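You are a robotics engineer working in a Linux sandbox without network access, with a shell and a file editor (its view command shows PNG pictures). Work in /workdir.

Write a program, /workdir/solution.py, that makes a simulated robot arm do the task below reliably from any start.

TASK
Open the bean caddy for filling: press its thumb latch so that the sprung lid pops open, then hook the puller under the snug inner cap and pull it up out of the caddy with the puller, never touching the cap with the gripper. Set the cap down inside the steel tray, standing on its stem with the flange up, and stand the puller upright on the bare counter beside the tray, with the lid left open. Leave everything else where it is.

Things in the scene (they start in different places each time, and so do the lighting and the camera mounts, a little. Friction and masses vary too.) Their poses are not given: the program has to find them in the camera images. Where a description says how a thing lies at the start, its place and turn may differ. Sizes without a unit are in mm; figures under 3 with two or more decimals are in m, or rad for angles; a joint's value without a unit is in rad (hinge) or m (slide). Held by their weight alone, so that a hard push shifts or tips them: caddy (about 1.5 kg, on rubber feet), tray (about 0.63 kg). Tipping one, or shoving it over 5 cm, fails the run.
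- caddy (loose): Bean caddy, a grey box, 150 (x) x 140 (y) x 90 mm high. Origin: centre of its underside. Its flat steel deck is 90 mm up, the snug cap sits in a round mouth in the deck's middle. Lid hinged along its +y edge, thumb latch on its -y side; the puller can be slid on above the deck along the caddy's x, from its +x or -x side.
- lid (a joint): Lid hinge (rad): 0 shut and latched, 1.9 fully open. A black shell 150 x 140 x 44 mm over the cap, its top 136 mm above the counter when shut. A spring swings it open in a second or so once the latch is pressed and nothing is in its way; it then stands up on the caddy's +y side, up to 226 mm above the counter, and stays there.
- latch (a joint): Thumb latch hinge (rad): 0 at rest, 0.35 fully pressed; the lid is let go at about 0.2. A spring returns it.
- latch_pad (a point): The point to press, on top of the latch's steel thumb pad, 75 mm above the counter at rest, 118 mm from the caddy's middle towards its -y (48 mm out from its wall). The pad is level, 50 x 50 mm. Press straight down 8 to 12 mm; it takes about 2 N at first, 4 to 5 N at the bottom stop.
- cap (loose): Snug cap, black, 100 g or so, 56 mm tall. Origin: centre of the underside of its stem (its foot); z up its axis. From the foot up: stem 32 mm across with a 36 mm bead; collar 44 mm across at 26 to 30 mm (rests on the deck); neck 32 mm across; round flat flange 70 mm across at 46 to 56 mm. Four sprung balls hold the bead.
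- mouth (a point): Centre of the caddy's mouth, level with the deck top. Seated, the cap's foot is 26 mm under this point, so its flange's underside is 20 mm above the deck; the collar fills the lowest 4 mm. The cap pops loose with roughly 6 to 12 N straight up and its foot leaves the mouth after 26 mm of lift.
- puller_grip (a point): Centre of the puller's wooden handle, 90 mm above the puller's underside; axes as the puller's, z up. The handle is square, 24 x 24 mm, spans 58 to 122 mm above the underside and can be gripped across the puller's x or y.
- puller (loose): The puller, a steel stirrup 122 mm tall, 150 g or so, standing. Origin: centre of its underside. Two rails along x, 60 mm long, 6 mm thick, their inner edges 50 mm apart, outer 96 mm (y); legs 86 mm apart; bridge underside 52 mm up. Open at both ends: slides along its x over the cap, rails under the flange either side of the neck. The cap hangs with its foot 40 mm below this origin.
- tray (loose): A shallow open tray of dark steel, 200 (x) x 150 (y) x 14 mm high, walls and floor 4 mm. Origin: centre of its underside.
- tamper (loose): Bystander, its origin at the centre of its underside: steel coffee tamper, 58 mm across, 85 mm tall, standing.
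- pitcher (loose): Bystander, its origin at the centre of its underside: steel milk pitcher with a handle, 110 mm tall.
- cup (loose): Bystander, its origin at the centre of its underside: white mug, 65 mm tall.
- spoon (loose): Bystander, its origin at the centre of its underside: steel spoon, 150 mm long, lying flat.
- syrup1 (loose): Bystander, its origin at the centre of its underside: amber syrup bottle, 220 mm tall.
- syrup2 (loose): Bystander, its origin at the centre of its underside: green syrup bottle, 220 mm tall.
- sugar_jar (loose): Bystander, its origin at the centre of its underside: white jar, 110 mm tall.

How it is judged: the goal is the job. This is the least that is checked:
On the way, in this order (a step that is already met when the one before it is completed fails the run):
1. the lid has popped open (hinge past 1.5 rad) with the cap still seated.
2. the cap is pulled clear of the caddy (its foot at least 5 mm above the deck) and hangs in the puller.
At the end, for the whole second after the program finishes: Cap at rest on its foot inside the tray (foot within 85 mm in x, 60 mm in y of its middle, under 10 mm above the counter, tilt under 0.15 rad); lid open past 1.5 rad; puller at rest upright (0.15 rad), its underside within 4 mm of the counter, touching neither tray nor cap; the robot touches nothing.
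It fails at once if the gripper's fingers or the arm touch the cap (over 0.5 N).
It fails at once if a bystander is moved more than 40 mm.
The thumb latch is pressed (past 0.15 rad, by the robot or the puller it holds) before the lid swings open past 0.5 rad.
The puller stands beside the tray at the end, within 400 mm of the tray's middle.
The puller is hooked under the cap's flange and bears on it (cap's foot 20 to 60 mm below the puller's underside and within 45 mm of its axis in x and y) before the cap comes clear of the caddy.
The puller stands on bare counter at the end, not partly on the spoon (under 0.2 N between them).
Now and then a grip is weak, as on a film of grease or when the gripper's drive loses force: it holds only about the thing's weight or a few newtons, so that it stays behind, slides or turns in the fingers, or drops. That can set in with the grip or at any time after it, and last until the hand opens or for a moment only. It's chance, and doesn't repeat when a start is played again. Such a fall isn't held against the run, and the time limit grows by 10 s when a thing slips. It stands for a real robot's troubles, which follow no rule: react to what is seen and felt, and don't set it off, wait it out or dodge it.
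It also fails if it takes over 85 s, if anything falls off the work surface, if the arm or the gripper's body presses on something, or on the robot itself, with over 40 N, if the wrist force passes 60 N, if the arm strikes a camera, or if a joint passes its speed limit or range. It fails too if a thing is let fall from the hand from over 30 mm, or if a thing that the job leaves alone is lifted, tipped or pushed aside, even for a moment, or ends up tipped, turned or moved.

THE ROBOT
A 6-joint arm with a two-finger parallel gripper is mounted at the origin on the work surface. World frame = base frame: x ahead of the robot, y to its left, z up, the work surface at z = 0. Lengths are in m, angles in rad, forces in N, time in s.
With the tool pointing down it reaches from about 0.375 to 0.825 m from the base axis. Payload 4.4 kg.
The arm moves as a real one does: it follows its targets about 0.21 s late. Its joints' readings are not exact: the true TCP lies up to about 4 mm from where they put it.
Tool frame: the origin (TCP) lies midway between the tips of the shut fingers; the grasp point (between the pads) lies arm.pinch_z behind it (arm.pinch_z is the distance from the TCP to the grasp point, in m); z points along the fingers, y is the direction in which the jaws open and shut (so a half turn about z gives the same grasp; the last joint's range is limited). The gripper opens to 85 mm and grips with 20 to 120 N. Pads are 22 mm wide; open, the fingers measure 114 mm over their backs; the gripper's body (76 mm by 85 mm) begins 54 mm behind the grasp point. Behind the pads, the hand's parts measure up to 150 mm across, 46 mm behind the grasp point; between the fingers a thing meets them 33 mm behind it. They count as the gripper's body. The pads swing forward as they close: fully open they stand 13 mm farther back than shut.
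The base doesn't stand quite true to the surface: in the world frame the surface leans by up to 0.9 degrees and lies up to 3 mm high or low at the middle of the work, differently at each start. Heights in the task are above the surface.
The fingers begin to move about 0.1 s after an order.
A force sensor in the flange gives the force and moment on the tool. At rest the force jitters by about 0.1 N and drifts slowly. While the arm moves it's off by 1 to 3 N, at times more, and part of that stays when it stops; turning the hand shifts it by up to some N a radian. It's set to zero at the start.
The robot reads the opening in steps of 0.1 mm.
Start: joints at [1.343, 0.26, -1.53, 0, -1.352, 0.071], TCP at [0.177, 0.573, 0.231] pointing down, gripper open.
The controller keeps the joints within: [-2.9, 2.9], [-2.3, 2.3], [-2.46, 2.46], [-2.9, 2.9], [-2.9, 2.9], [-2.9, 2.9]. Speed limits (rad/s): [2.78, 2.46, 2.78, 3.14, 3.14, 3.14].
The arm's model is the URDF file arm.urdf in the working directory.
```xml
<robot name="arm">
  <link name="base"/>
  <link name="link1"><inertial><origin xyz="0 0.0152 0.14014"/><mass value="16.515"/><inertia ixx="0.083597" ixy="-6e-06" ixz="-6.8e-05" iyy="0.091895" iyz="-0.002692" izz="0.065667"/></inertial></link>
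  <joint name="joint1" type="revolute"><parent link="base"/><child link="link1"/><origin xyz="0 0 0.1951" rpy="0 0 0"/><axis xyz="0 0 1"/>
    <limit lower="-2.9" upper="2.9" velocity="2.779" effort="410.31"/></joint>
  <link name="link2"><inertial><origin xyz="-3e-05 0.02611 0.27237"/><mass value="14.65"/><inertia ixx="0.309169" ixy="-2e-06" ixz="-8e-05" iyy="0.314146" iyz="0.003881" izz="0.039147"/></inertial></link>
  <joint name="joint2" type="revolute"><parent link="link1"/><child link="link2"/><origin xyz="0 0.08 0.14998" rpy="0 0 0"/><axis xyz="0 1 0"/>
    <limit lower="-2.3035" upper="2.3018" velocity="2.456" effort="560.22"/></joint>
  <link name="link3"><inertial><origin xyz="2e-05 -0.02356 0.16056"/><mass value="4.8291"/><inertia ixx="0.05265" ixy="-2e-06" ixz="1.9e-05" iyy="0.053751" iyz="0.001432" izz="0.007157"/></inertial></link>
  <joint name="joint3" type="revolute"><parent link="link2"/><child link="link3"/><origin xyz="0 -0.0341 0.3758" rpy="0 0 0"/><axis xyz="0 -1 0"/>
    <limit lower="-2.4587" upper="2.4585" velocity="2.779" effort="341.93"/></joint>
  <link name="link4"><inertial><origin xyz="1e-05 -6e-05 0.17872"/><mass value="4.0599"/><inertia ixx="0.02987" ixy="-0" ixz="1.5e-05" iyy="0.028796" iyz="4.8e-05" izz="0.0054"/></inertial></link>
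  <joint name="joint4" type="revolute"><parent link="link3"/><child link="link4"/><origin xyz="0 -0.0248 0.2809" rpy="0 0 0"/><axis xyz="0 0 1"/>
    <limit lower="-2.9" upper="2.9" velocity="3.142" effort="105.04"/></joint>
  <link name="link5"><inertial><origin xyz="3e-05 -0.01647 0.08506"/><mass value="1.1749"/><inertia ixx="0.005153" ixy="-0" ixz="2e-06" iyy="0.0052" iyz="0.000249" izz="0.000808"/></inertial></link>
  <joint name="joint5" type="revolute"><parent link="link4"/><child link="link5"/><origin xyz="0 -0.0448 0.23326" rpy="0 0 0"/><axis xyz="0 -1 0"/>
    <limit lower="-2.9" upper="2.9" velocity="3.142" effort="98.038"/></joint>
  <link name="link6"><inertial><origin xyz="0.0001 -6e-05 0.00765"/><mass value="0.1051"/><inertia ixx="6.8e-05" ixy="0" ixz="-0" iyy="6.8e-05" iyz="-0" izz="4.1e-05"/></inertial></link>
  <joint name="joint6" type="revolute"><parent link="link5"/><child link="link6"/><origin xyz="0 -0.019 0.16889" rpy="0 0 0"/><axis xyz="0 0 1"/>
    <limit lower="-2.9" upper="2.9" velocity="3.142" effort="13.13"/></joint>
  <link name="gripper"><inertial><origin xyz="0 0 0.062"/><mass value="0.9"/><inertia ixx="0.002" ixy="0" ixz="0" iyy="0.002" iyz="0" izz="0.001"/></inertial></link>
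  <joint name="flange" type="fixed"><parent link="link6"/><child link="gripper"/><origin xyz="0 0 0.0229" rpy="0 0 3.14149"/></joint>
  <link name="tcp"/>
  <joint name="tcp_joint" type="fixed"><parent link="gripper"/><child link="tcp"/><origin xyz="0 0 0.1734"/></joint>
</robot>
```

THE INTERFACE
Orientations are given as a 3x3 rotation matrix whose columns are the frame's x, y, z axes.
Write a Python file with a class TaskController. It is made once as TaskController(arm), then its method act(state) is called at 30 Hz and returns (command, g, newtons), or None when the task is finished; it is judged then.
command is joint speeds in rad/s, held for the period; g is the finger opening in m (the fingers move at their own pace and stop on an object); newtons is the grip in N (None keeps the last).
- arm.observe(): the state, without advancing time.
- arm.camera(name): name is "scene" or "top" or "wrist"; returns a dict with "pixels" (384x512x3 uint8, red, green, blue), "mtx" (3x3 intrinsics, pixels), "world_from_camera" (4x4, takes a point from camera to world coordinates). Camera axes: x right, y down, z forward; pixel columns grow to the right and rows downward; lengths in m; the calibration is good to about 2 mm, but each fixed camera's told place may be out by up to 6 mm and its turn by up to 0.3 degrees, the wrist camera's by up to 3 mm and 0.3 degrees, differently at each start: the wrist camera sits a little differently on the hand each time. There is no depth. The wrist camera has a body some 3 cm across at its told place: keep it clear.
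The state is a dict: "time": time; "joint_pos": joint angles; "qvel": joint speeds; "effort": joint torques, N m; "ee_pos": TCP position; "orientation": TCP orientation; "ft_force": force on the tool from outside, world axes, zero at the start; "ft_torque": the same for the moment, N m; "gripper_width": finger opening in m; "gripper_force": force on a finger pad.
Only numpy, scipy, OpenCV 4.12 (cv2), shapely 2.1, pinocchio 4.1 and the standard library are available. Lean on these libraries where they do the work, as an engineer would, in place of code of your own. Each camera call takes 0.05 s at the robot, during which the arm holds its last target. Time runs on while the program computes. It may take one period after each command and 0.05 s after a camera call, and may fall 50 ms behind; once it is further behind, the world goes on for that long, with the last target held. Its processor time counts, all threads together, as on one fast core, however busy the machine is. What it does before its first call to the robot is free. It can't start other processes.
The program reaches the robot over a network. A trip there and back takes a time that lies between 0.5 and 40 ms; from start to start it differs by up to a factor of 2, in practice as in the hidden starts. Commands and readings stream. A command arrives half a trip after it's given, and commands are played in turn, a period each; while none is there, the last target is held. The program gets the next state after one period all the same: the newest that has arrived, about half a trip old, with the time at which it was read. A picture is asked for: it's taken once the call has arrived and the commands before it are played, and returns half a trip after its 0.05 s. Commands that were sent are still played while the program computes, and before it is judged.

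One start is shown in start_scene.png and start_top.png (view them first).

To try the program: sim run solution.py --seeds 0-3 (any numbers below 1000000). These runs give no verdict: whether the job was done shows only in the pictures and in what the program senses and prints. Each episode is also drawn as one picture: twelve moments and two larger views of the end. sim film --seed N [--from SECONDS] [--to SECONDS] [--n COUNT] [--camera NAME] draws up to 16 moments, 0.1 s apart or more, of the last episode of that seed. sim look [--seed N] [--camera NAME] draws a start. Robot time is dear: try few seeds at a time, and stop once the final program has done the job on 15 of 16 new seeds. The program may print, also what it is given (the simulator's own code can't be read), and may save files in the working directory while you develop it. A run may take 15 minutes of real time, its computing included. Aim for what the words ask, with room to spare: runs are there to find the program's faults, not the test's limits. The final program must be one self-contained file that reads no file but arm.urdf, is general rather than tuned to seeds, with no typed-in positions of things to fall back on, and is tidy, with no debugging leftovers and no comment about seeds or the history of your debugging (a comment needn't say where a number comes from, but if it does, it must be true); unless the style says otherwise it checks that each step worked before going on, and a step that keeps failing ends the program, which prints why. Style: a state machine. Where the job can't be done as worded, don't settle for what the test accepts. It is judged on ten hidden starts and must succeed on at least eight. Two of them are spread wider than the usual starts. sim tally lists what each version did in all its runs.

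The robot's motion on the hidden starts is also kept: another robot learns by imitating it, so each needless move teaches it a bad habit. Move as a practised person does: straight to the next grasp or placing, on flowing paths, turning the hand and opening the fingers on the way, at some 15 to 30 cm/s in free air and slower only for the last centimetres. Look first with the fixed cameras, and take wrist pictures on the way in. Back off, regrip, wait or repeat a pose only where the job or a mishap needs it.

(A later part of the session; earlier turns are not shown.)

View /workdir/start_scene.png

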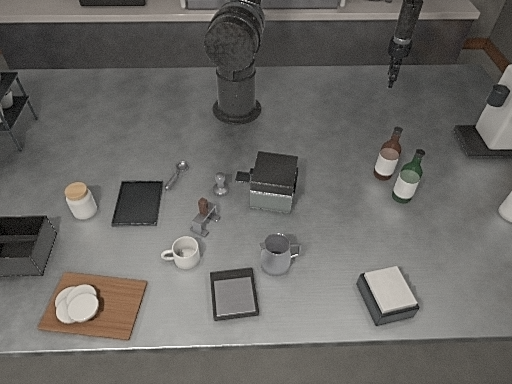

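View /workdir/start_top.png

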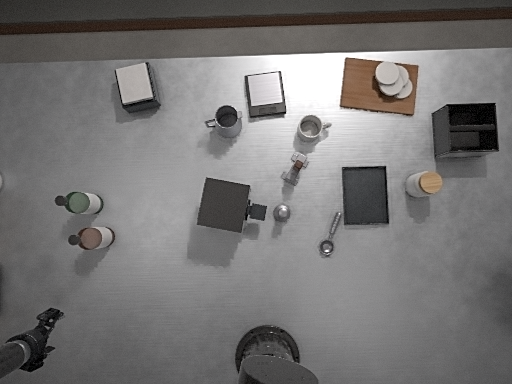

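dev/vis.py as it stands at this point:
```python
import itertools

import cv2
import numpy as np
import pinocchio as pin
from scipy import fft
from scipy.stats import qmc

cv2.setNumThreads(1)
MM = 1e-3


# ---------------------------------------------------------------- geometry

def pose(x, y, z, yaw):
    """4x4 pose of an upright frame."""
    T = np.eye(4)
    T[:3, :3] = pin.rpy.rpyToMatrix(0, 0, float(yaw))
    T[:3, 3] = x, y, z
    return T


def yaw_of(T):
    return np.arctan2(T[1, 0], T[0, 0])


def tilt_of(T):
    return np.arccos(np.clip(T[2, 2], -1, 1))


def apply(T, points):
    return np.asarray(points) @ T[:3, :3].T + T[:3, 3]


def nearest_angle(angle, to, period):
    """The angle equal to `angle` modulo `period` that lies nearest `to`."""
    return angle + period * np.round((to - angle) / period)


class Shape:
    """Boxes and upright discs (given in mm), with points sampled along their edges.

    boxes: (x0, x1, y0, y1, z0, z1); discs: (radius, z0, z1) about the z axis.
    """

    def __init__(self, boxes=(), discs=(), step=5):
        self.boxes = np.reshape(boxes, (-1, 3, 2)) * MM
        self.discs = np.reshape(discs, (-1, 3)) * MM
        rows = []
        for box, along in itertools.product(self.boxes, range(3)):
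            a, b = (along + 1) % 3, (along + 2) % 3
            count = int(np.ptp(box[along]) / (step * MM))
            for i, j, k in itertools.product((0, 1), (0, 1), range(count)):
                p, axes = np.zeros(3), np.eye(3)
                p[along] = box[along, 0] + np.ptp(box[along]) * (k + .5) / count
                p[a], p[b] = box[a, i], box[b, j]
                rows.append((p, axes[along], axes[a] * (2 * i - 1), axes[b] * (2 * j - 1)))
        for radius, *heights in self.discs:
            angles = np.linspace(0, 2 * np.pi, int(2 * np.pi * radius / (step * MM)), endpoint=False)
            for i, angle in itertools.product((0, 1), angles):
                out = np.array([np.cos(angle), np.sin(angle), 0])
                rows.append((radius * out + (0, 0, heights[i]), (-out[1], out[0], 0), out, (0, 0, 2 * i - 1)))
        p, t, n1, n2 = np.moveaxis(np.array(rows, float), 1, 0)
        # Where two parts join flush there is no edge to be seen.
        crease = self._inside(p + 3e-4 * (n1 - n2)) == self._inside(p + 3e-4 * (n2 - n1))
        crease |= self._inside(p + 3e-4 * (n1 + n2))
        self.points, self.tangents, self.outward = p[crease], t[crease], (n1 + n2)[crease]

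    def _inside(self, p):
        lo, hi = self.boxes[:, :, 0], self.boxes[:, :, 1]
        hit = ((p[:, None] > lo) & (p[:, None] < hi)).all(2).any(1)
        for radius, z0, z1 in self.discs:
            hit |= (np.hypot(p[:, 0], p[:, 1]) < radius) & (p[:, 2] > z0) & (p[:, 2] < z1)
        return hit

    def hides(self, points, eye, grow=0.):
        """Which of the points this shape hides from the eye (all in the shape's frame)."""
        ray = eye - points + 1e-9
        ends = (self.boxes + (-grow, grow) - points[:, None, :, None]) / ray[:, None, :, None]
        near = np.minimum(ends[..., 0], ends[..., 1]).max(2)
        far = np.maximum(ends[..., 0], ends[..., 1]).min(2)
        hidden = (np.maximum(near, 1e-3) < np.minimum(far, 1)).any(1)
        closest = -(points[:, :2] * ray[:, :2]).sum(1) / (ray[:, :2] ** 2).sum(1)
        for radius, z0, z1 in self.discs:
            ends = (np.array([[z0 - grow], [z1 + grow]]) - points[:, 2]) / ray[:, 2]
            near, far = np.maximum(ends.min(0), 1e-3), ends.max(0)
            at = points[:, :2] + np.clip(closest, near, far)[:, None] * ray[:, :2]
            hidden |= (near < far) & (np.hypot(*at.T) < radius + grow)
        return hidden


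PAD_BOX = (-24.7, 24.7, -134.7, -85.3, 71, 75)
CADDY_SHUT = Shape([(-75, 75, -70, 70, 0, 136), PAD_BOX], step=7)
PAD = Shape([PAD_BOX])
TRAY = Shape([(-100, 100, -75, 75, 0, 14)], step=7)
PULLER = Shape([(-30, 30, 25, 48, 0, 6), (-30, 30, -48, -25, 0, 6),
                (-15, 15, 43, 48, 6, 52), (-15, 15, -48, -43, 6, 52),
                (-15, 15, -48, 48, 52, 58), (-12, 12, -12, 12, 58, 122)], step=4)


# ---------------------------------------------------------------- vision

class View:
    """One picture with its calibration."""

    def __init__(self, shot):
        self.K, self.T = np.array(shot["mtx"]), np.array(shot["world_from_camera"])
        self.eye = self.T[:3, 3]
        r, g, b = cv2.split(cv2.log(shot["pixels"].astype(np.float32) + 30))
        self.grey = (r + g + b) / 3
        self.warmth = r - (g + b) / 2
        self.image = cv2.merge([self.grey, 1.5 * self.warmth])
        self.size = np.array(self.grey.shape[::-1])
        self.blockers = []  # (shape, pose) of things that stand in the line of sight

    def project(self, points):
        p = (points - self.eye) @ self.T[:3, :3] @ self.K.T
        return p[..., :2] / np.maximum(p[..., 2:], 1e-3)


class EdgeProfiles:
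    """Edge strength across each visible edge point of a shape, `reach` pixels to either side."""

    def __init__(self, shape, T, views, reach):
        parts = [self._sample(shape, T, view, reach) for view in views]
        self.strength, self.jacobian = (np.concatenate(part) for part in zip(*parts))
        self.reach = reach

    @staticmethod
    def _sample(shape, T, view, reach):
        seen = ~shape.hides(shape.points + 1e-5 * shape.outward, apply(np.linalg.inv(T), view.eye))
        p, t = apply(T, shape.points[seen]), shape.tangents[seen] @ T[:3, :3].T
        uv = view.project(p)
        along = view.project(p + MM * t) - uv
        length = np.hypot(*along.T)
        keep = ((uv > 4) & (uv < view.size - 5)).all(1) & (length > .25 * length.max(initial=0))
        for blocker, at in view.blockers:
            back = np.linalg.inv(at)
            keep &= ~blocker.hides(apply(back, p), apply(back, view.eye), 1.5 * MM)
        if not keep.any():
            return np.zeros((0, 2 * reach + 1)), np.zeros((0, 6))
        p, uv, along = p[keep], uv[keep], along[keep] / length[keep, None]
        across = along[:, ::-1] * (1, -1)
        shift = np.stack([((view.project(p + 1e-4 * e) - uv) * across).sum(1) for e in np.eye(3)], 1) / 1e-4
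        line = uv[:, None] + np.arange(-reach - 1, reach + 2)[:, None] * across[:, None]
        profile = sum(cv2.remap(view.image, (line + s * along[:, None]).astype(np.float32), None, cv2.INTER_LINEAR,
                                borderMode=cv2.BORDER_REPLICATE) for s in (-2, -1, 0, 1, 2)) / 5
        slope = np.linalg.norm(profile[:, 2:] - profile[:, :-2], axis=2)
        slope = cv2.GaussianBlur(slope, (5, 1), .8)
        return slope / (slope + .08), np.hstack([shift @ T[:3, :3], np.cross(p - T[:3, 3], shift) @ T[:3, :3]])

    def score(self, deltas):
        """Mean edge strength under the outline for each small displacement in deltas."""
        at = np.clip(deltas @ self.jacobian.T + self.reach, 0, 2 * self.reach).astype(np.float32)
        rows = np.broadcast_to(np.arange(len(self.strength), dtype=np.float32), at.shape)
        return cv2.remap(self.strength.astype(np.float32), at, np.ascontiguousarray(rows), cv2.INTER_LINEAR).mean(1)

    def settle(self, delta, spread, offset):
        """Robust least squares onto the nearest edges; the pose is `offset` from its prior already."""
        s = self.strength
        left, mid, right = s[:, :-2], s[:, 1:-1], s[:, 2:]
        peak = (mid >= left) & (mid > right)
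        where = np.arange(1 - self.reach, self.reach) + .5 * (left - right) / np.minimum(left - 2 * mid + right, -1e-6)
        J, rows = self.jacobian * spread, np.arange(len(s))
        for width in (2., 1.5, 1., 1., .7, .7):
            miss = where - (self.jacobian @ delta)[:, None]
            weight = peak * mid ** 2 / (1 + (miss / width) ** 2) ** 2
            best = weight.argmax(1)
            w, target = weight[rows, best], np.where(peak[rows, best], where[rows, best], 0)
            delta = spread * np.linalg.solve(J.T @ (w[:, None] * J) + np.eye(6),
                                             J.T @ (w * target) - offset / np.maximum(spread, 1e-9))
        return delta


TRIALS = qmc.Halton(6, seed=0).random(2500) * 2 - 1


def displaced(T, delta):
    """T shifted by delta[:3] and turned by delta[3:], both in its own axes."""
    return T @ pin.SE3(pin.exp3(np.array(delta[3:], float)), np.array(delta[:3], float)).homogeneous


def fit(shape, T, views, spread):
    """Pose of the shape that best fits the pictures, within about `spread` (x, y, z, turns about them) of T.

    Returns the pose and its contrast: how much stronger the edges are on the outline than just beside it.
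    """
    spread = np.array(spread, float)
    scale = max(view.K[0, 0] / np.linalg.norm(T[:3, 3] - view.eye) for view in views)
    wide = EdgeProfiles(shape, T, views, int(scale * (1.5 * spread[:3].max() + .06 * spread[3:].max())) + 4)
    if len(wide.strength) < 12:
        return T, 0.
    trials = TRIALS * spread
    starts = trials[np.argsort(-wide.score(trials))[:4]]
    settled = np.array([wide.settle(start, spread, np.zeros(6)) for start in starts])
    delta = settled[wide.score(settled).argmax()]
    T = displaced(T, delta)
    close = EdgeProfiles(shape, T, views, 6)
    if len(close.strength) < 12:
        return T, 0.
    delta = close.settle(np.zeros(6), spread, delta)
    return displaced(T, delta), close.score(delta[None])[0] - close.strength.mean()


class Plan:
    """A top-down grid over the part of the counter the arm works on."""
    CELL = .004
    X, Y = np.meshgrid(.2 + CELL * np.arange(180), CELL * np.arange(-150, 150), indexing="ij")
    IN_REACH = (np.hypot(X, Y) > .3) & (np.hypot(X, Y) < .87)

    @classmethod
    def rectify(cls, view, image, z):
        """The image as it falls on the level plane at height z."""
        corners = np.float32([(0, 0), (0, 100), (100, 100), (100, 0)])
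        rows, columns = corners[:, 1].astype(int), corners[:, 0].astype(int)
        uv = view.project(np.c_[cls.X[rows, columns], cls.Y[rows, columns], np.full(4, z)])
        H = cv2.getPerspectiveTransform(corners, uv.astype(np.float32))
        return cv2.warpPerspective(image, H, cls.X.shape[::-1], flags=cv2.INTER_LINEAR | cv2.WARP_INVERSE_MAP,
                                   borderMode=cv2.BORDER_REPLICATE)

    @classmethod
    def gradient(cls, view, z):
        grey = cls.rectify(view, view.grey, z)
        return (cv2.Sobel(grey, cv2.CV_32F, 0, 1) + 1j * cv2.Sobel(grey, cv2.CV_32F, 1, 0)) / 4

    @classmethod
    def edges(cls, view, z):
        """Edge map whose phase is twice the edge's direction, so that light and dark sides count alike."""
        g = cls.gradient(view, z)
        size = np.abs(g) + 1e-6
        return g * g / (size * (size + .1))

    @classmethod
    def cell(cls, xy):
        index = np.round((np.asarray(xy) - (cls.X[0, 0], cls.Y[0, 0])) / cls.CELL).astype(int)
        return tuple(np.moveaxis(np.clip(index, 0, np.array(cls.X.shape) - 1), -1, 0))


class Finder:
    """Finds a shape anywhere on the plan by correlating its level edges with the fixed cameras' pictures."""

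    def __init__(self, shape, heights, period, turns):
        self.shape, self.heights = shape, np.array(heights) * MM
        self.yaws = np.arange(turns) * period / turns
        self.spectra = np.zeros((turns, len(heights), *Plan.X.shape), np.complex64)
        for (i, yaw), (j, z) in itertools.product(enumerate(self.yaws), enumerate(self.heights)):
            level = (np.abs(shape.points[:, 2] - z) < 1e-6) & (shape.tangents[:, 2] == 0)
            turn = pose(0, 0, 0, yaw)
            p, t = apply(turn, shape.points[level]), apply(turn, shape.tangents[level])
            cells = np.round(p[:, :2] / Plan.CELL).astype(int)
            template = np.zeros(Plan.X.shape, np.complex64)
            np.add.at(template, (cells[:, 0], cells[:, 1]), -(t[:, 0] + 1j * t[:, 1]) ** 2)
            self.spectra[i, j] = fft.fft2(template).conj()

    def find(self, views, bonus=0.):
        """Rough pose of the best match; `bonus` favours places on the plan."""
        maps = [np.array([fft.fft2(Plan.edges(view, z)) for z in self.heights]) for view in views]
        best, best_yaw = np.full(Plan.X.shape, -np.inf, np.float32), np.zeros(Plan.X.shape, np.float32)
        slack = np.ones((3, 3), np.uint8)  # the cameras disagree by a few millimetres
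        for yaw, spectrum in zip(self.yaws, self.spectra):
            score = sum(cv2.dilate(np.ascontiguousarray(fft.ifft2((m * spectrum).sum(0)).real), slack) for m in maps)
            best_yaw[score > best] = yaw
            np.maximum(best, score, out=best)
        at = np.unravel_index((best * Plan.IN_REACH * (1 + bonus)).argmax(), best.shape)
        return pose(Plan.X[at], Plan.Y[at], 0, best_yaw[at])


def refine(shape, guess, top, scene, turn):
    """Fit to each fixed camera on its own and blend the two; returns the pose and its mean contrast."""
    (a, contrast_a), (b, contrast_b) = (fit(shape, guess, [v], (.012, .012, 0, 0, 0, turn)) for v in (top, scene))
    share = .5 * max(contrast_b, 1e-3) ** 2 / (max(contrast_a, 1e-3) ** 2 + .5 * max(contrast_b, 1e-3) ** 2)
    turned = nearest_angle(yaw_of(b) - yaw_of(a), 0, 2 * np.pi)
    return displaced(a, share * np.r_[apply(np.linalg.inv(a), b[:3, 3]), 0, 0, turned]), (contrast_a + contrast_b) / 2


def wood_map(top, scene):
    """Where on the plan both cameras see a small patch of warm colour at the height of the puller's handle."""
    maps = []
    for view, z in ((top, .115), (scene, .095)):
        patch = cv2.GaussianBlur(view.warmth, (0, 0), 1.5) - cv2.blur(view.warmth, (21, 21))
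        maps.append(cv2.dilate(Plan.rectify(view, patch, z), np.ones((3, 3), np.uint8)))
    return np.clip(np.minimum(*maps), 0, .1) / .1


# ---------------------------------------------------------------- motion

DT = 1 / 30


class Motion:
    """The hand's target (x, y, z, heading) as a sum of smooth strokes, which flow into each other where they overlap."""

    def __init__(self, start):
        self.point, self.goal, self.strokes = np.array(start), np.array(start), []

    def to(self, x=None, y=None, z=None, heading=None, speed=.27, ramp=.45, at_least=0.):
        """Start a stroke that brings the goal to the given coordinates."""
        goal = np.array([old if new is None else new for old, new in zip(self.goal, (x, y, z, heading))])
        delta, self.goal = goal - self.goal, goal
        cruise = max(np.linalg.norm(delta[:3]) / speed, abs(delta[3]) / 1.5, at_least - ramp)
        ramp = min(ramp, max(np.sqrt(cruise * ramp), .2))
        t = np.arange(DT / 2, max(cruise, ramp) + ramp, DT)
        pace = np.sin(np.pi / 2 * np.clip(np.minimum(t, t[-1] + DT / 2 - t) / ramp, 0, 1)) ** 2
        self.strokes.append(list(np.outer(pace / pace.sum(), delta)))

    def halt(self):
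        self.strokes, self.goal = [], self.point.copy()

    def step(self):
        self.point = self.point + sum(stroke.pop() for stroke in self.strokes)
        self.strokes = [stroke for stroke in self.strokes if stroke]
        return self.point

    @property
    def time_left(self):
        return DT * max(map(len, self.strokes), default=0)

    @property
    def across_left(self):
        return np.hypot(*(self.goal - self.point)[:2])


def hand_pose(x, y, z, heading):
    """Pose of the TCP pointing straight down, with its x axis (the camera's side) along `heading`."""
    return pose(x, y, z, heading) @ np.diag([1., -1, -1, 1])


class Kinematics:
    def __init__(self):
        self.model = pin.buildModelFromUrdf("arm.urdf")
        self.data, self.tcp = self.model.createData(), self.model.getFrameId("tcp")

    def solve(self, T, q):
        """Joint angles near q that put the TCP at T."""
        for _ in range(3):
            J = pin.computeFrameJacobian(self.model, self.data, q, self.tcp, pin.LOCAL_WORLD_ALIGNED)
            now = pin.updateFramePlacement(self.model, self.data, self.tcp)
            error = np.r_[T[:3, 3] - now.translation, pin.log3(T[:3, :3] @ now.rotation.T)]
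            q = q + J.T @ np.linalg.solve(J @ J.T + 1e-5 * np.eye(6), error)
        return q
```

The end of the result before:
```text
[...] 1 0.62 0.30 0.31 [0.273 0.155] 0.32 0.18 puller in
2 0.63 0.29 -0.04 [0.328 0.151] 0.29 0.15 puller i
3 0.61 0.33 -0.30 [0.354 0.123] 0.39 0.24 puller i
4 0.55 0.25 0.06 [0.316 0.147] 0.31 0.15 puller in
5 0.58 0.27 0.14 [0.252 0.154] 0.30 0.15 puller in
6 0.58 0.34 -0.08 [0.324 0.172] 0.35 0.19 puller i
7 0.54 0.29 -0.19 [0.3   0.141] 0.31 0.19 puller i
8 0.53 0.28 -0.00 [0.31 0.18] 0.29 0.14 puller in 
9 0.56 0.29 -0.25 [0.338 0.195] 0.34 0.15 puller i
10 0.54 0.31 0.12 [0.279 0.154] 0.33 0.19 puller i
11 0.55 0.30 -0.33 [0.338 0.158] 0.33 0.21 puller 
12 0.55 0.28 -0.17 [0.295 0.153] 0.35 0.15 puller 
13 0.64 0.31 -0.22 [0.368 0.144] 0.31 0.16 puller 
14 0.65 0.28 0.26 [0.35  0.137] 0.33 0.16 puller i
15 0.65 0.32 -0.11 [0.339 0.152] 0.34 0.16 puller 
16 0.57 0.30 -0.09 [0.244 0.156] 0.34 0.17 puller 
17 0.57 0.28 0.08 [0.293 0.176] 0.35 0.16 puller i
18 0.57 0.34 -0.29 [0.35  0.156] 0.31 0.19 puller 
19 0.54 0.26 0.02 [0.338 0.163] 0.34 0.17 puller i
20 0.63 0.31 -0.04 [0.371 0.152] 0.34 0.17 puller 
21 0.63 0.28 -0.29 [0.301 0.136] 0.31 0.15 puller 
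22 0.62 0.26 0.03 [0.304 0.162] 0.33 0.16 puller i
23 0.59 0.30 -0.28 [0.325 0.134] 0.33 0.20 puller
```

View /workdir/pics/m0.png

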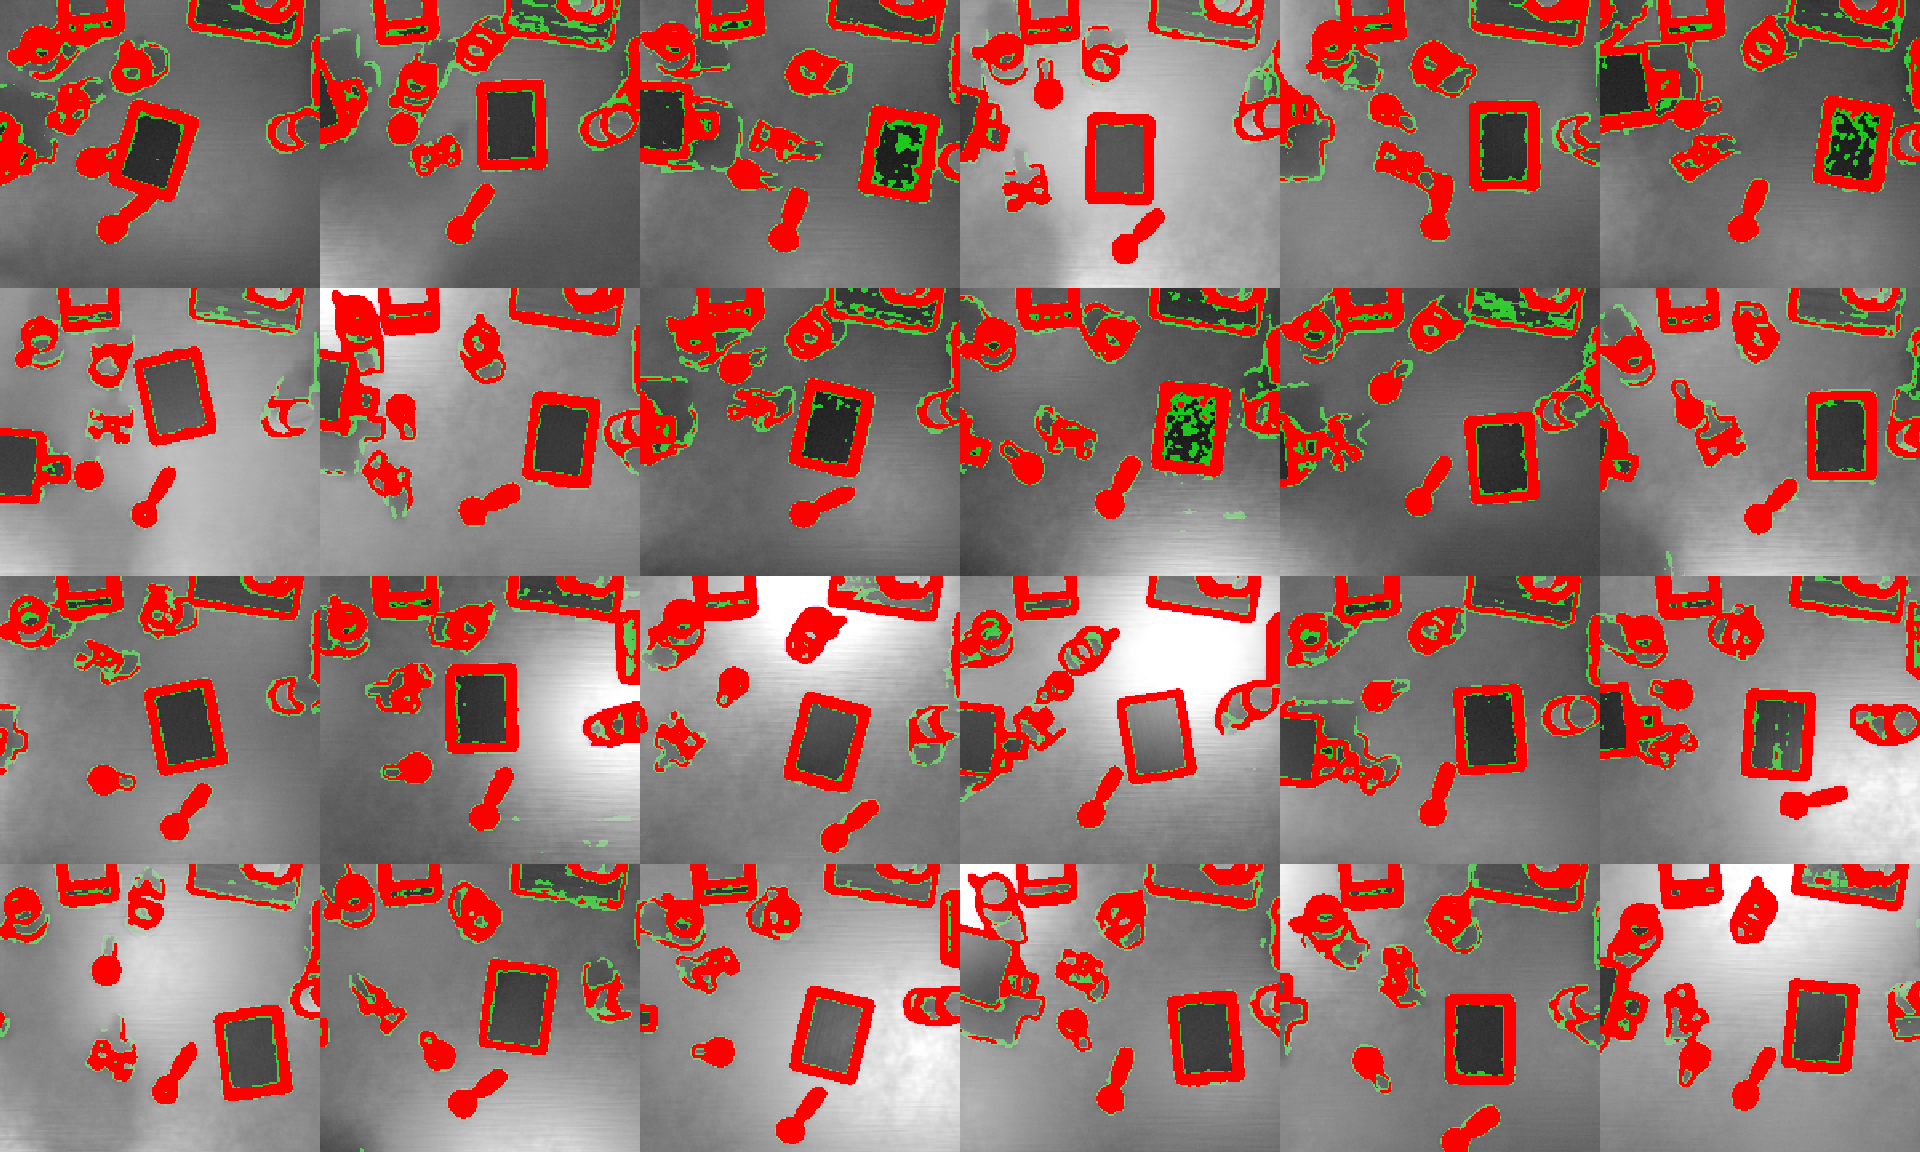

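```bash
cd /workdir; python3 - <<'E'
s=open('dev/vis.py').read()
head='''"""Opens the bean caddy: presses its latch, pulls the cap with the puller, sets the cap in the tray
and stands the puller beside it.

Things are found by matching models of their edges to the pictures: roughly with the fixed cameras,
then exactly with the wrist camera on the way in. The job itself is a state machine (TaskController).
"""
'''
s=head+s.replace("import itertools\n","import collections\nimport itertools\n").replace("from scipy import fft\n","from scipy import fft, ndimage\n")
a=s.index('PAD_BOX ='); b=s.index('# ---------------------------------------------------------------- vision')
s=s[:a]+'''def hand_shape(opening):
    """The fingers and their linkage in the tool frame, as far as they block the wrist camera's view."""
    half = opening / MM / 2
    boxes = [(-20, 20, -half - 50, half + 50, -110, -42)]
    for side in (-1, 1):
        boxes += [(-11, 11, *sorted((side * half, side * (half + 8))), -45, 0),
                  (-12, 12, *sorted((side * half, side * (half + 22))), -45, -8)]
    return Shape(boxes, step=50)


# Bevelled parts are modelled at the size of their visible edges, a little under the nominal one.
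PAD_BOX = (-24.7, 24.7, -134.7, -85.3, 71, 75)
STIRRUP_BOXES = [(-30, 30, 25, 48, 0, 6), (-30, 30, -48, -25, 0, 6), (-15, 15, 43, 48, 6, 52),
                 (-15, 15, -48, -43, 6, 52), (-15, 15, -48, 48, 52, 58)]
CADDY_SHUT = Shape([(-75, 75, -70, 70, 0, 136), PAD_BOX], step=7)
CADDY_OPEN = Shape([(-75, 75, -70, 70, 0, 90), PAD_BOX], [(34.6, 110, 120), (12, 119, 120.5)], step=6)
LID = Shape([(-75, 75, -140, 0, 0, 44)], step=7)
CAP = Shape(discs=[(34.6, 46, 56), (12, 55, 56.5)], step=3)
TRAY = Shape([(-100, 100, -75, 75, 0, 14)], step=7)
STIRRUP = Shape(STIRRUP_BOXES, step=3)
PULLER = Shape(STIRRUP_BOXES + [(-11.2, 11.2, -11.2, 11.2, 58, 121.3)], step=4)


'''+s[b:]
s=s.replace("CELL * np.arange(-150, 150)","CELL * np.arange(-180, 140)")
s=s.replace('''

# ---------------------------------------------------------------- motion''','''

def plan_parking(top, tray, heading_now):
    """Choose where in the tray the cap goes, and a straight way over bare counter for the puller to slide off it.

    Returns the cap's place and the puller's (both in the tray's frame) and the hand's heading, or None.
    """
    cells = apply(np.linalg.inv(tray), np.dstack([Plan.X, Plan.Y, 0 * Plan.X]))
    on_tray = (np.abs(cells[..., :2]) < TRAY_HALF + .018).all(2)
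    clutter = (cv2.GaussianBlur(np.abs(Plan.gradient(top, 0)), (0, 0), 1) > .07) & ~on_tray
    clutter = cv2.morphologyEx(clutter.astype(np.uint8), cv2.MORPH_CLOSE, np.ones((5, 5), np.uint8))
    room = ndimage.distance_transform_edt(~ndimage.binary_fill_holes(clutter)) * Plan.CELL
    best, best_cost = None, np.inf
    for cap, way in itertools.product([(0, 0), (.035, 0), (-.035, 0), (0, .015), (0, -.015)],
                                      np.radians(np.arange(0, 360, 15))):
        out, side = np.array([np.cos(way), np.sin(way)]), np.array([-np.sin(way), np.cos(way)])
        beyond = TRAY_HALF + .03 * np.abs(out) + .048 * np.abs(side) + PARK_GAP - np.sign(out) * cap
        length = (beyond / np.maximum(np.abs(out), 1e-6)).min()
        along, across = np.meshgrid(np.linspace(0, length + .03, 30), np.linspace(-.048, .048, 13))
        swept = cap + along[..., None] * out + across[..., None] * side
        clearance = room[Plan.cell(apply(tray, np.dstack([swept, 0 * along]))[..., :2])].min()
        spot = cap + length * out
        heading = nearest_angle(yaw_of(tray) + way, heading_now, np.pi)
        cost = length + .04 * abs(heading - heading_now) + .04 * abs(np.sin(2 * way)) + .5 * np.hypot(*cap)
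        cost += 10 * max(.032 - clearance, 0)
        if clearance > .008 and .39 < np.hypot(*apply(tray, (*spot, 0))[:2]) < .8 and cost < best_cost:
            best, best_cost = (np.array(cap), spot, heading), cost
    return best


# ---------------------------------------------------------------- motion''')
s=s.replace("MM = 1e-3\n",'''MM = 1e-3
DT = 1 / 30

# Sizes from the task, m.
PRESS_POINT = (0, -.120, .075)  # on the latch pad, in the caddy's frame
DECK = .090                     # height of the caddy's deck
SEATED = DECK - .026            # height of the seated cap's foot
HANG = .040                     # the hanging cap's foot lies this far under the puller's underside
TRAY_HALF = np.array([.100, .075])
TRAY_FLOOR = .004

# How the job is done, m and N.
PRESS_DEPTH = .0095
GRIP_HEIGHT = .080              # the TCP above the puller's underside
OPENING = .055
GRIP_FORCE = 80
PLAY = .005                     # room between rails and flange while the puller slides on or off
RUN_IN = .068                   # the puller slides on from this far before the cap
CARRY = .135                    # what is carried passes this high, over the bystanders
PARK_GAP = .028                 # between tray and standing puller
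''').replace("DT = 1 / 30\n\n\nclass Motion","\nclass Motion").replace("motion\n\n\nclass","motion\n\nclass")
a=s.index('class Motion'); b=s.index('class Kinematics')
s=s[:a]+'''class Motion:
    """The hand's target (x, y, z, heading, pitch) as a sum of smooth strokes, which blend where they overlap."""

    def __init__(self, start):
        self.point, self.goal, self.strokes = np.array(start), np.array(start), []

    def to(self, goal, speed=.27, ramp=.45):
        delta, self.goal = goal - self.goal, np.array(goal)
        cruise = max(np.linalg.norm(delta[:3]) / speed, np.abs(delta[3:]).max() / 1.5)
        ramp = min(ramp, max(np.sqrt(cruise * ramp), .15))
        t = np.arange(DT / 2, max(cruise, ramp) + ramp, DT)
        pace = np.sin(np.pi / 2 * np.clip(np.minimum(t, t[-1] + DT / 2 - t) / ramp, 0, 1)) ** 2
        self.strokes.append(list(np.outer(pace / pace.sum(), delta)))

    def across(self, goal, **pace):
        """A stroke in everything but height."""
        self.to(np.r_[goal[:2], self.goal[2], goal[3:]], **pace)

    def height(self, z, **pace):
        self.to(np.r_[self.goal[:2], z, self.goal[3:]], **pace)

    def halt(self):
        """Brake to a stop within a few periods."""
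        pace = sum((stroke[-1] for stroke in self.strokes), np.zeros(5))
        self.strokes = [[.25 * pace, .5 * pace, .75 * pace]]
        self.goal = self.point + 1.5 * pace

    def step(self):
        self.point = self.point + sum(stroke.pop() for stroke in self.strokes)
        self.strokes = [stroke for stroke in self.strokes if stroke]
        return self.point

    @property
    def time_left(self):
        return DT * max(map(len, self.strokes), default=0)

    @property
    def across_left(self):
        return np.hypot(*(self.goal - self.point)[:2])


def hand_pose(x, y, z, heading, pitch):
    """Pose of the TCP pointing down, its x axis (the camera's side) along `heading`, pitched about the jaws' axis."""
    return displaced(pose(x, y, z, heading), (0, 0, 0, 0, pitch, 0)) @ np.diag([1., -1, -1, 1])


'''+s[b:]
s+='''

# ---------------------------------------------------------------- the job

class GiveUp(Exception):
    """The job cannot go on."""


class Slipped(Exception):
    """The puller has left the fingers."""


class TaskController:
    """Each state is a generator that yields once a period and returns the next state (None at the end)."""

    MAX_TRIES = 4

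    def __init__(self, arm):
        self.arm, self.kinematics = arm, Kinematics()
        self.caddy_finder = Finder(CADDY_SHUT, (136, 75), 2 * np.pi, 72)
        self.tray_finder = Finder(TRAY, (14,), np.pi, 36)
        self.puller_finder = Finder(PULLER, (6, 58, 121.3), np.pi, 18)
        self.hands = {opening: hand_shape(opening) for opening in (0, .023, OPENING)}
        self.forces = collections.deque(maxlen=8)
        self.held = None  # the puller's pose in the tool frame while it is gripped
        self.job = None

    def act(self, state):
        self.state = state
        self.forces.append(np.array(state["ft_force"]))
        if self.job is None:
            self.q, self.opening = np.array(state["joint_pos"]), state["gripper_width"]
            self.motion = Motion(np.r_[state["ee_pos"], yaw_of(state["orientation"]), 0])
            self.job = self.run()
        if next(self.job, "finished") == "finished":
            return None
        q = self.kinematics.solve(hand_pose(*self.motion.step()), self.q)
        speeds = np.clip((q - self.q) / DT, -2.2, 2.2)
        self.q = self.q + speeds * DT
        return speeds, self.opening, GRIP_FORCE

    def run(self):
        step, tries = self.look, collections.Counter()
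        try:
            while step:
                tries[step] += 1
                if tries[step] > self.MAX_TRIES:
                    raise GiveUp(f"the step '{step.__name__}' keeps failing")
                try:
                    step = yield from step()
                except Slipped:
                    self.say("the puller slipped out of the fingers")
                    step = self.search
        except GiveUp as reason:
            self.say(f"giving up: {reason}")
            self.held = None
            self.motion.halt()
            yield from self.finish_move()

    # ------------------------------------------------------------ states

    def look(self):
        """Find caddy, tray and puller with the fixed cameras, and choose where things will be put."""
        top, scene = self.picture("top"), self.picture("scene")
        hand = pin.SE3(np.array(self.state["orientation"]), np.array(self.state["ee_pos"])).homogeneous
        self.camera_mount = np.linalg.inv(hand) @ self.picture("wrist").T
        views = top, scene
        self.caddy, caddy = refine(CADDY_SHUT, self.caddy_finder.find(views), *views, .06)
        self.tray, tray = refine(TRAY, self.tray_finder.find(views), *views, .06)
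        self.puller, puller = refine(PULLER, self.puller_finder.find(views, 3 * wood_map(*views)), *views, .15)
        self.parking = plan_parking(top, self.tray, yaw_of(self.caddy))
        if caddy < .15 or tray < .18 or puller < .07 or self.parking is None:
            self.say(f"unsure of the scene: caddy {caddy:.2f}, tray {tray:.2f}, puller {puller:.2f}, "
                     f"room beside the tray: {self.parking is not None}")
            yield
            return self.look
        self.lid_open = False
        return self.press

    def press(self):
        """Press the latch with the shut fingers: down to the touch, then a set depth further."""
        move = self.motion

        def over_pad():
            return np.r_[apply(self.caddy, PRESS_POINT), yaw_of(self.caddy) - np.pi / 2, 0]

        self.opening = 0
        move.across(over_pad())
        yield from self.until(lambda: move.across_left < .07)
        self.caddy = self.sight(CADDY_SHUT, self.caddy, self.wrist_picture(), (.012, .012, .008, 0, 0, .04), .15)
        move.across(over_pad())
        yield from self.until(lambda: move.across_left < .04)
        pad = over_pad()[2]
        move.height(pad + .012)
        yield from self.finish_move(.15)
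        move.height(pad - .018, speed=.028, ramp=.15)
        yield from self.until(lambda: self.state["ee_pos"][2] < pad + .016, 1.5)
        pad_force, free = self.state["gripper_force"], self.force_level()

        def touched():
            return self.state["gripper_force"] > pad_force + .3 or self.force(free)[2] > 3.5

        if (yield from self.until(touched, 1.8)):
            touch = self.state["ee_pos"][2] + .0005
            move.halt()
            move.height(touch - PRESS_DEPTH, speed=.028, ramp=.1)
            yield from self.until(lambda: self.state["ee_pos"][2] < touch - PRESS_DEPTH + .002
                                  or self.force(free)[2] > 8, .8)
            self.counter = touch - PRESS_POINT[2]
            self.puller[2, 3] = self.tray[2, 3] = self.counter
            self.pressed_at = self.state["time"]
            return self.fetch
        self.say("the latch was not where it was seen")
        move.height(.23)
        yield from self.finish_move(.2)
        return self.press

    def fetch(self):
        """Go to the standing puller and grip its handle across its y; on the way, see that the lid has opened."""
        move = self.motion

        def at_handle():
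            heading = nearest_angle(yaw_of(self.puller), halfway, np.pi)
            return np.r_[apply(self.puller, (0, 0, GRIP_HEIGHT)), heading, 0]

        halfway = (move.goal[3] + yaw_of(self.caddy)) / 2
        move.height(max(self.puller[2, 3] + .165, move.goal[2]))
        yield from self.until(lambda: move.point[2] > self.puller[2, 3] + .125)
        self.opening = OPENING
        move.across(at_handle())
        halfway = move.goal[3]
        if not self.lid_open:
            yield from self.finish_move(.4)
            if not (yield from self.see_lid_open()):
                self.say("the lid is still shut")
                move.height(.23)
                yield from self.finish_move(.2)
                return self.press
        yield from self.finish_move(.15)
        self.puller = self.sight(PULLER, self.puller, self.wrist_picture(), (.012, .012, .004, 0, 0, .12), .07)
        move.across(at_handle())
        move.height(at_handle()[2], speed=.16)
        free = self.force_level()
        if (yield from self.until(lambda: self.force(free)[2] > 12, move.time_left + .1)):
            self.say("the hand met something on its way down to the puller")
            return self.search
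        self.opening = 0
        yield from self.until(lambda: self.state["gripper_width"] < .027, .8)
        yield
        if not .02 < self.state["gripper_width"] < .03:
            self.say("the fingers did not close on the handle")
            return self.search
        self.held = np.linalg.inv(hand_pose(*move.goal)) @ pose(*self.puller[:3, 3], move.goal[3])
        return self.hook

    def hook(self):
        """Carry the puller to the caddy's near side and slide its rails under the cap's flange."""
        move = self.motion

        def by_cap(x):
            return self.holding(apply(self.caddy, (x, 0, SEATED + HANG - PLAY)), yaw_of(self.caddy))

        move.height(self.holding((0, 0, self.counter + CARRY), 0)[2])
        yield from self.until(lambda: move.goal[2] - move.point[2] < .04)
        self.see_grip(self.wrist_picture())
        move.across(by_cap(-RUN_IN))
        for ahead in (.15, 0):
            yield from self.finish_move(ahead)
            view = self.wrist_picture()
            self.see_grip(view)
            self.caddy = self.sight(CADDY_OPEN, self.caddy, view, (.006, .006, .006, 0, 0, .02), .12)
            move.to(by_cap(-RUN_IN), speed=.12)
        yield from self.finish_move(.1)
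        move.across(by_cap(0), speed=.09, ramp=.35)
        free = self.force_level()
        if (yield from self.until(lambda: np.linalg.norm(self.force(free)) > 6, move.time_left)):
            self.say("the puller caught on something")
            move.halt()
            move.across(by_cap(-RUN_IN), speed=.09)
            yield from self.finish_move(.1)
            return self.hook
        return self.pull

    def pull(self):
        """Pull straight up until the cap is clear of the deck, and see that it hangs in the puller."""
        move = self.motion
        start = move.goal[2]
        move.height(start + PLAY + .012, speed=.035, ramp=.2)
        yield from self.finish_move(.15)
        move.height(self.holding((0, 0, self.caddy[2, 3] + CARRY + HANG - .005), 0)[2], speed=.12)
        yield from self.until(lambda: self.state["ee_pos"][2] > start + .04)
        view = self.wrist_picture()
        self.see_grip(view)
        self.hanging, contrast = self.see_cap(view, pose(0, 0, -HANG, 0), (.012, .008, .012, 0, 0, 0))
        self.say(f"cap {self.hanging[:3, 3] * 1000} {contrast:.2f}")
        return self.deliver

    def deliver(self):
        """Carry the cap to the tray and lower it until it stands free of the rails."""
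        move = self.motion
        place, _, heading = self.parking

        def over_tray(lift):
            foot = apply(self.tray, (*place, TRAY_FLOOR + lift))
            return self.holding(foot - apply(pose(0, 0, 0, heading), (*self.hanging[:2, 3], -HANG)), heading)

        yield from self.finish_move(.3)
        move.across(over_tray(0), speed=.24, ramp=.55)
        yield from self.until(lambda: move.across_left < .035)
        view = self.wrist_picture()
        self.see_grip(view)
        self.hanging, contrast = self.see_cap(view, self.hanging, (.005, .005, .003, 0, 0, 0))
        self.say(f"cap {self.hanging[:3, 3] * 1000} {contrast:.2f}")
        self.tray = self.sight(TRAY, self.tray, view, (.014, .014, .01, 0, 0, .03), .1)
        move.across(over_tray(0))
        move.height(over_tray(.008)[2], speed=.2)
        yield from self.finish_move(.2)
        move.height(over_tray(-PLAY)[2], speed=.03, ramp=.2)
        yield from self.finish_move()
        yield from self.wait(.2)
        view = self.wrist_picture()
        self.see_grip(view)
        standing, contrast = self.see_cap(view, displaced(self.hanging, (0, 0, PLAY, 0, 0, 0)), (.003, .003, .007, 0, 0, 0))
        self.say(f"cap {standing[:3, 3] * 1000} {contrast:.2f}")
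        self.sight(TRAY, self.tray, view, (.004, .004, .006, 0, 0, .02), .1)
        self.cap = view.hand @ self.held @ standing
        return self.park

    def park(self):
        """Slide the puller off the standing cap, stand it on the counter beside the tray and let go."""
        move = self.motion
        place, spot, heading = self.parking
        counter = self.cap[2, 3] - TRAY_FLOOR
        self.puller = pose(*(self.cap[:2, 3] + self.tray[:2, :2] @ (spot - place)), counter, heading)
        standing = self.holding(self.puller[:3, 3], heading)
        move.across(standing, speed=.14, ramp=.5)
        yield from self.until(lambda: move.across_left < .012)
        move.height(standing[2] + .004, speed=.12)
        yield from self.finish_move(.1)
        move.height(standing[2] - .004, speed=.012, ramp=.1)
        yield from self.until(lambda: self.state["ee_pos"][2] < standing[2] + .008, .6)
        free = self.force_level()
        yield from self.until(lambda: self.force(free)[2] > 2, move.time_left + .3)
        move.halt()
        move.height(self.state["ee_pos"][2], ramp=.1)
        self.held, self.opening = None, OPENING
        yield from self.until(lambda: self.state["gripper_width"] > .028, 1)
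        return self.check

    def check(self):
        """Draw the hand clear and see that everything stands as it should."""
        self.motion.height(self.puller[2, 3] + .16, speed=.2)
        yield from self.finish_move()
        self.sight(PULLER, self.puller, self.wrist_picture(), (.006, .006, .004, 0, 0, .05), .07)
        self.picture("scene")
        self.say("done")

    def search(self):
        self.motion.halt()
        self.held = None
        yield from self.wait(1)
        self.wrist_picture(), self.picture("scene")
        raise GiveUp("lost")

    # ------------------------------------------------------------ seeing

    def picture(self, camera):
        return View(self.arm.camera(camera))

    def wrist_picture(self):
        view = self.picture("wrist")
        view.hand = view.T @ np.linalg.inv(self.camera_mount)
        opening = min(self.hands, key=lambda width: abs(width - self.state["gripper_width"]))
        view.blockers.append((self.hands[opening], view.hand))
        return view

    def sight(self, shape, guess, view, spread, least):
        found, contrast = fit(shape, guess, [view], spread)
        self.say(f"sight {found[:3, 3] * 1000} moved {(found - guess)[:3, 3] * 1000} {yaw_of(found) - yaw_of(guess):.3f} c {contrast:.2f}")
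        return found if contrast > least else guess

    def see_lid_open(self):
        hinged = self.caddy @ displaced(pose(0, .07, .092, 0), (0, 0, 0, -1.9, 0, 0))
        shut = self.caddy @ pose(0, .07, .092, 0)
        while True:
            view = self.picture("scene")
            up, down = (fit(LID, at, [view], (.008, .008, .008, 0, 0, 0))[1] for at in (hinged, shut))
            self.say(f"lid {up:.2f} {down:.2f} {self.state['time'] - self.pressed_at:.2f}")
            self.lid_open = up > max(down, .1)
            if self.lid_open or self.state["time"] > self.pressed_at + 2.5:
                return self.lid_open
            yield from self.wait(.4)

    def see_grip(self, view):
        found, contrast = fit(STIRRUP, view.hand @ self.held, [view], (.005, .004, .008, 0, .04, 0))
        self.held = np.linalg.inv(view.hand) @ found
        self.say(f"held {self.held[:3, 3] * 1000} pitch {self.held[0, 2]:.3f} c {contrast:.2f}")
        view.blockers.append((PULLER, found))

    def see_cap(self, view, guess, spread):
        puller = view.hand @ self.held
        found, contrast = fit(CAP, puller @ guess, [view], spread)
        view.blockers.append((CAP, found))
        return np.linalg.inv(puller) @ found, contrast

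    # ------------------------------------------------------------ moving and feeling

    def holding(self, point, heading):
        """The hand's coordinates that put the held puller's origin at the point."""
        pitch = 0
        return np.r_[point - apply(hand_pose(0, 0, 0, heading, pitch), self.held[:3, 3]), heading, pitch]

    def force_level(self):
        return np.median(self.forces, 0)

    def force(self, free):
        """The force on the tool beyond the level `free`, without single spikes."""
        return np.median(list(self.forces)[-3:], 0) - free

    def until(self, condition, limit=10.):
        """Let the motion run until the condition holds (True) or the time is up (False)."""
        for _ in range(round(limit / DT)):
            if self.held is not None and self.state["gripper_width"] < .015:
                raise Slipped
            if condition():
                return True
            yield
        return False

    def wait(self, seconds):
        yield from self.until(lambda: False, seconds)

    def finish_move(self, ahead=0.):
        """Wait until `ahead` seconds before the target comes to rest."""
        yield from self.until(lambda: self.motion.time_left <= ahead)

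    def say(self, text):
        print(f"{self.state['time']:5.1f} s  {text}")
'''
open('solution.py','w').write(s)
E
cat > dev/wrap.py <<'E'
import sys,pickle,os; sys.path.insert(0,'/workdir')
import numpy as np, solution as S
np.set_printoptions(precision=1,suppress=True)
class TaskController(S.TaskController):
    def __init__(s,arm):
        super().__init__(arm); s.log=[]; s.pics=[]; s.cur=''
    def picture(s,c):
        p=s.arm.camera(c)
        s.pics.append((s.where(),c,p,s.state,{k:np.copy(v) for k in ('caddy','tray','puller','held','cap','hanging','camera_mount') if (v:=getattr(s,k,None)) is not None})); return S.View(p)
    def where(s):
        f=sys._getframe()
        while f.f_back and f.f_back.f_code.co_name!='run': f=f.f_back
        return f.f_code.co_name
    def act(s,st):
        r=super().act(st)
        g=s.job.gi_yieldfrom
        s.log.append((st,s.motion.point.copy(),g.__name__ if g else ''))
        if r is None:
            n='%d_%d'%tuple(abs(s.pics[0][2]['world_from_camera'][:2,3])*1e4); k=0
            while os.path.exists(f'/workdir/data/r{n}_{k}.pkl'): k+=1
            pickle.dump((s.log,s.pics),open(f'/workdir/data/r{n}_{k}.pkl','wb')); print('log',f'data/r{n}_{k}.pkl')
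        return r
E
sim run dev/wrap.py --seeds 3-4
```

```text
seed 3: stopped at 20.10 s: the force at the wrist passed 60 N (20.1 s, 0.1 s of it while the program computed)
  peaks (forces smoothed over 0.04 s; joint_speed as a share of its limit): {'wrist_N': 65.76, 'joint_speed': 0.52}
  printed:
      2.6 s  sight [624.6 252.4  -3.1] moved [-0.9  2.  -3.1] -0.007 c 0.33
      6.1 s  lid 0.27 0.11 1.47
      6.5 s  sight [512.5 -93.5  -3. ] moved [-3.1  3.3 -0.1] -0.000 c 0.17
      8.5 s  held [-1.1 -0.6 81.7] pitch 0.002 c 0.22
     10.2 s  held [-1.5 -0.6 81.6] pitch 0.010 c 0.21
     10.2 s  sight [624.4 252.5  -3.4] moved [-0.2  0.2 -0.3] 0.004 c 0.27
     10.9 s  held [-0.6 -0.7 81.9] pitch -0.006 c 0.20
     10.9 s  sight [624.4 252.3  -2.4] moved [ 0.1 -0.2  1. ] 0.001 c 0.25
     13.5 s  held [-0.3 -0.7 81.5] pitch -0.007 c 0.17
     13.5 s  cap [ -2.9   0.9 -46.6] 0.25
     16.3 s  held [-0.9 -0.5 81.5] pitch -0.001 c 0.19
     16.3 s  cap [ -2.4   1.  -46.2] 0.26
     16.3 s  sight [ 550.  -353.8  -20.3] moved [ -6.9   2.1 -17.4] -0.003 c 0.12
     18.1 s  held [-0.7 -0.6 81.2] pitch -0.002 c 0.18
     18.1 s  cap [ -4.7   3.5 -34.3] 0.13
     18.1 s  sight [ 551.5 -351.8  -16.8] moved [1.5 1.9 3.4] -0.003 c 0.16
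seed 4: ran (21.52 s, 0.11 s of it while the program computed)
  peaks (forces smoothed over 0.04 s; joint_speed as a share of its limit): {'wrist_N': 57.83, 'joint_speed': 0.49}
  printed:
      2.5 s  sight [607.4 211.8  -5.1] moved [ 5.  -1.5 -5.1] -0.002 c 0.26
      6.4 s  lid 0.28 0.20 1.93
      6.7 s  sight [436.5  30.1  -2.2] moved [ 5.5 -0.5 -2.6] -0.008 c 0.19
      8.8 s  held [-1.1 -0.4 79.2] pitch 0.024 c 0.21
     10.0 s  held [-0.9 -0.5 79.7] pitch 0.018 c 0.21
     10.0 s  sight [607.  212.5  -1.5] moved [-0.4  0.7  3.6] 0.004 c 0.29
     10.8 s  held [-0.8 -0.4 79.3] pitch 0.020 c 0.19
     10.8 s  sight [607.1 212.1  -1.5] moved [ 0.1 -0.4  0.1] 0.002 c 0.24
     13.4 s  held [-0.7 -0.4 79.2] pitch 0.021 c 0.16
     13.4 s  cap [ -0.5  -1.8 -39.6] 0.22
     15.4 s  held [-1.  -0.4 80.3] pitch 0.019 c 0.20
     15.4 s  cap [ -0.6  -1.2 -39.8] 0.15
     15.4 s  sight [ 519.8 -202.3  -13.4] moved [  2.7  -2.4 -13.8] 0.007 c 0.20
     17.2 s  held [-0.5 -0.2 79.2] pitch 0.019 c 0.20
     17.2 s  cap [ -3.5  -0.7 -30. ] 0.13
     17.2 s  sight [ 521.  -200.7  -10.8] moved [1.2 1.6 2.7] -0.003 c 0.16
     20.1 s  sight [ 521.1 -334.5   -1.8] moved [ 2.1 -2.2  4.8] -0.010 c 0.18
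     20.1 s  done
    log data/r4424_160_0.pkl
seed 3 drawn, picture: /workdir/pics/film_29_3.png
seed 4 drawn, picture: /workdir/pics/film_29_4.png
2 run
```

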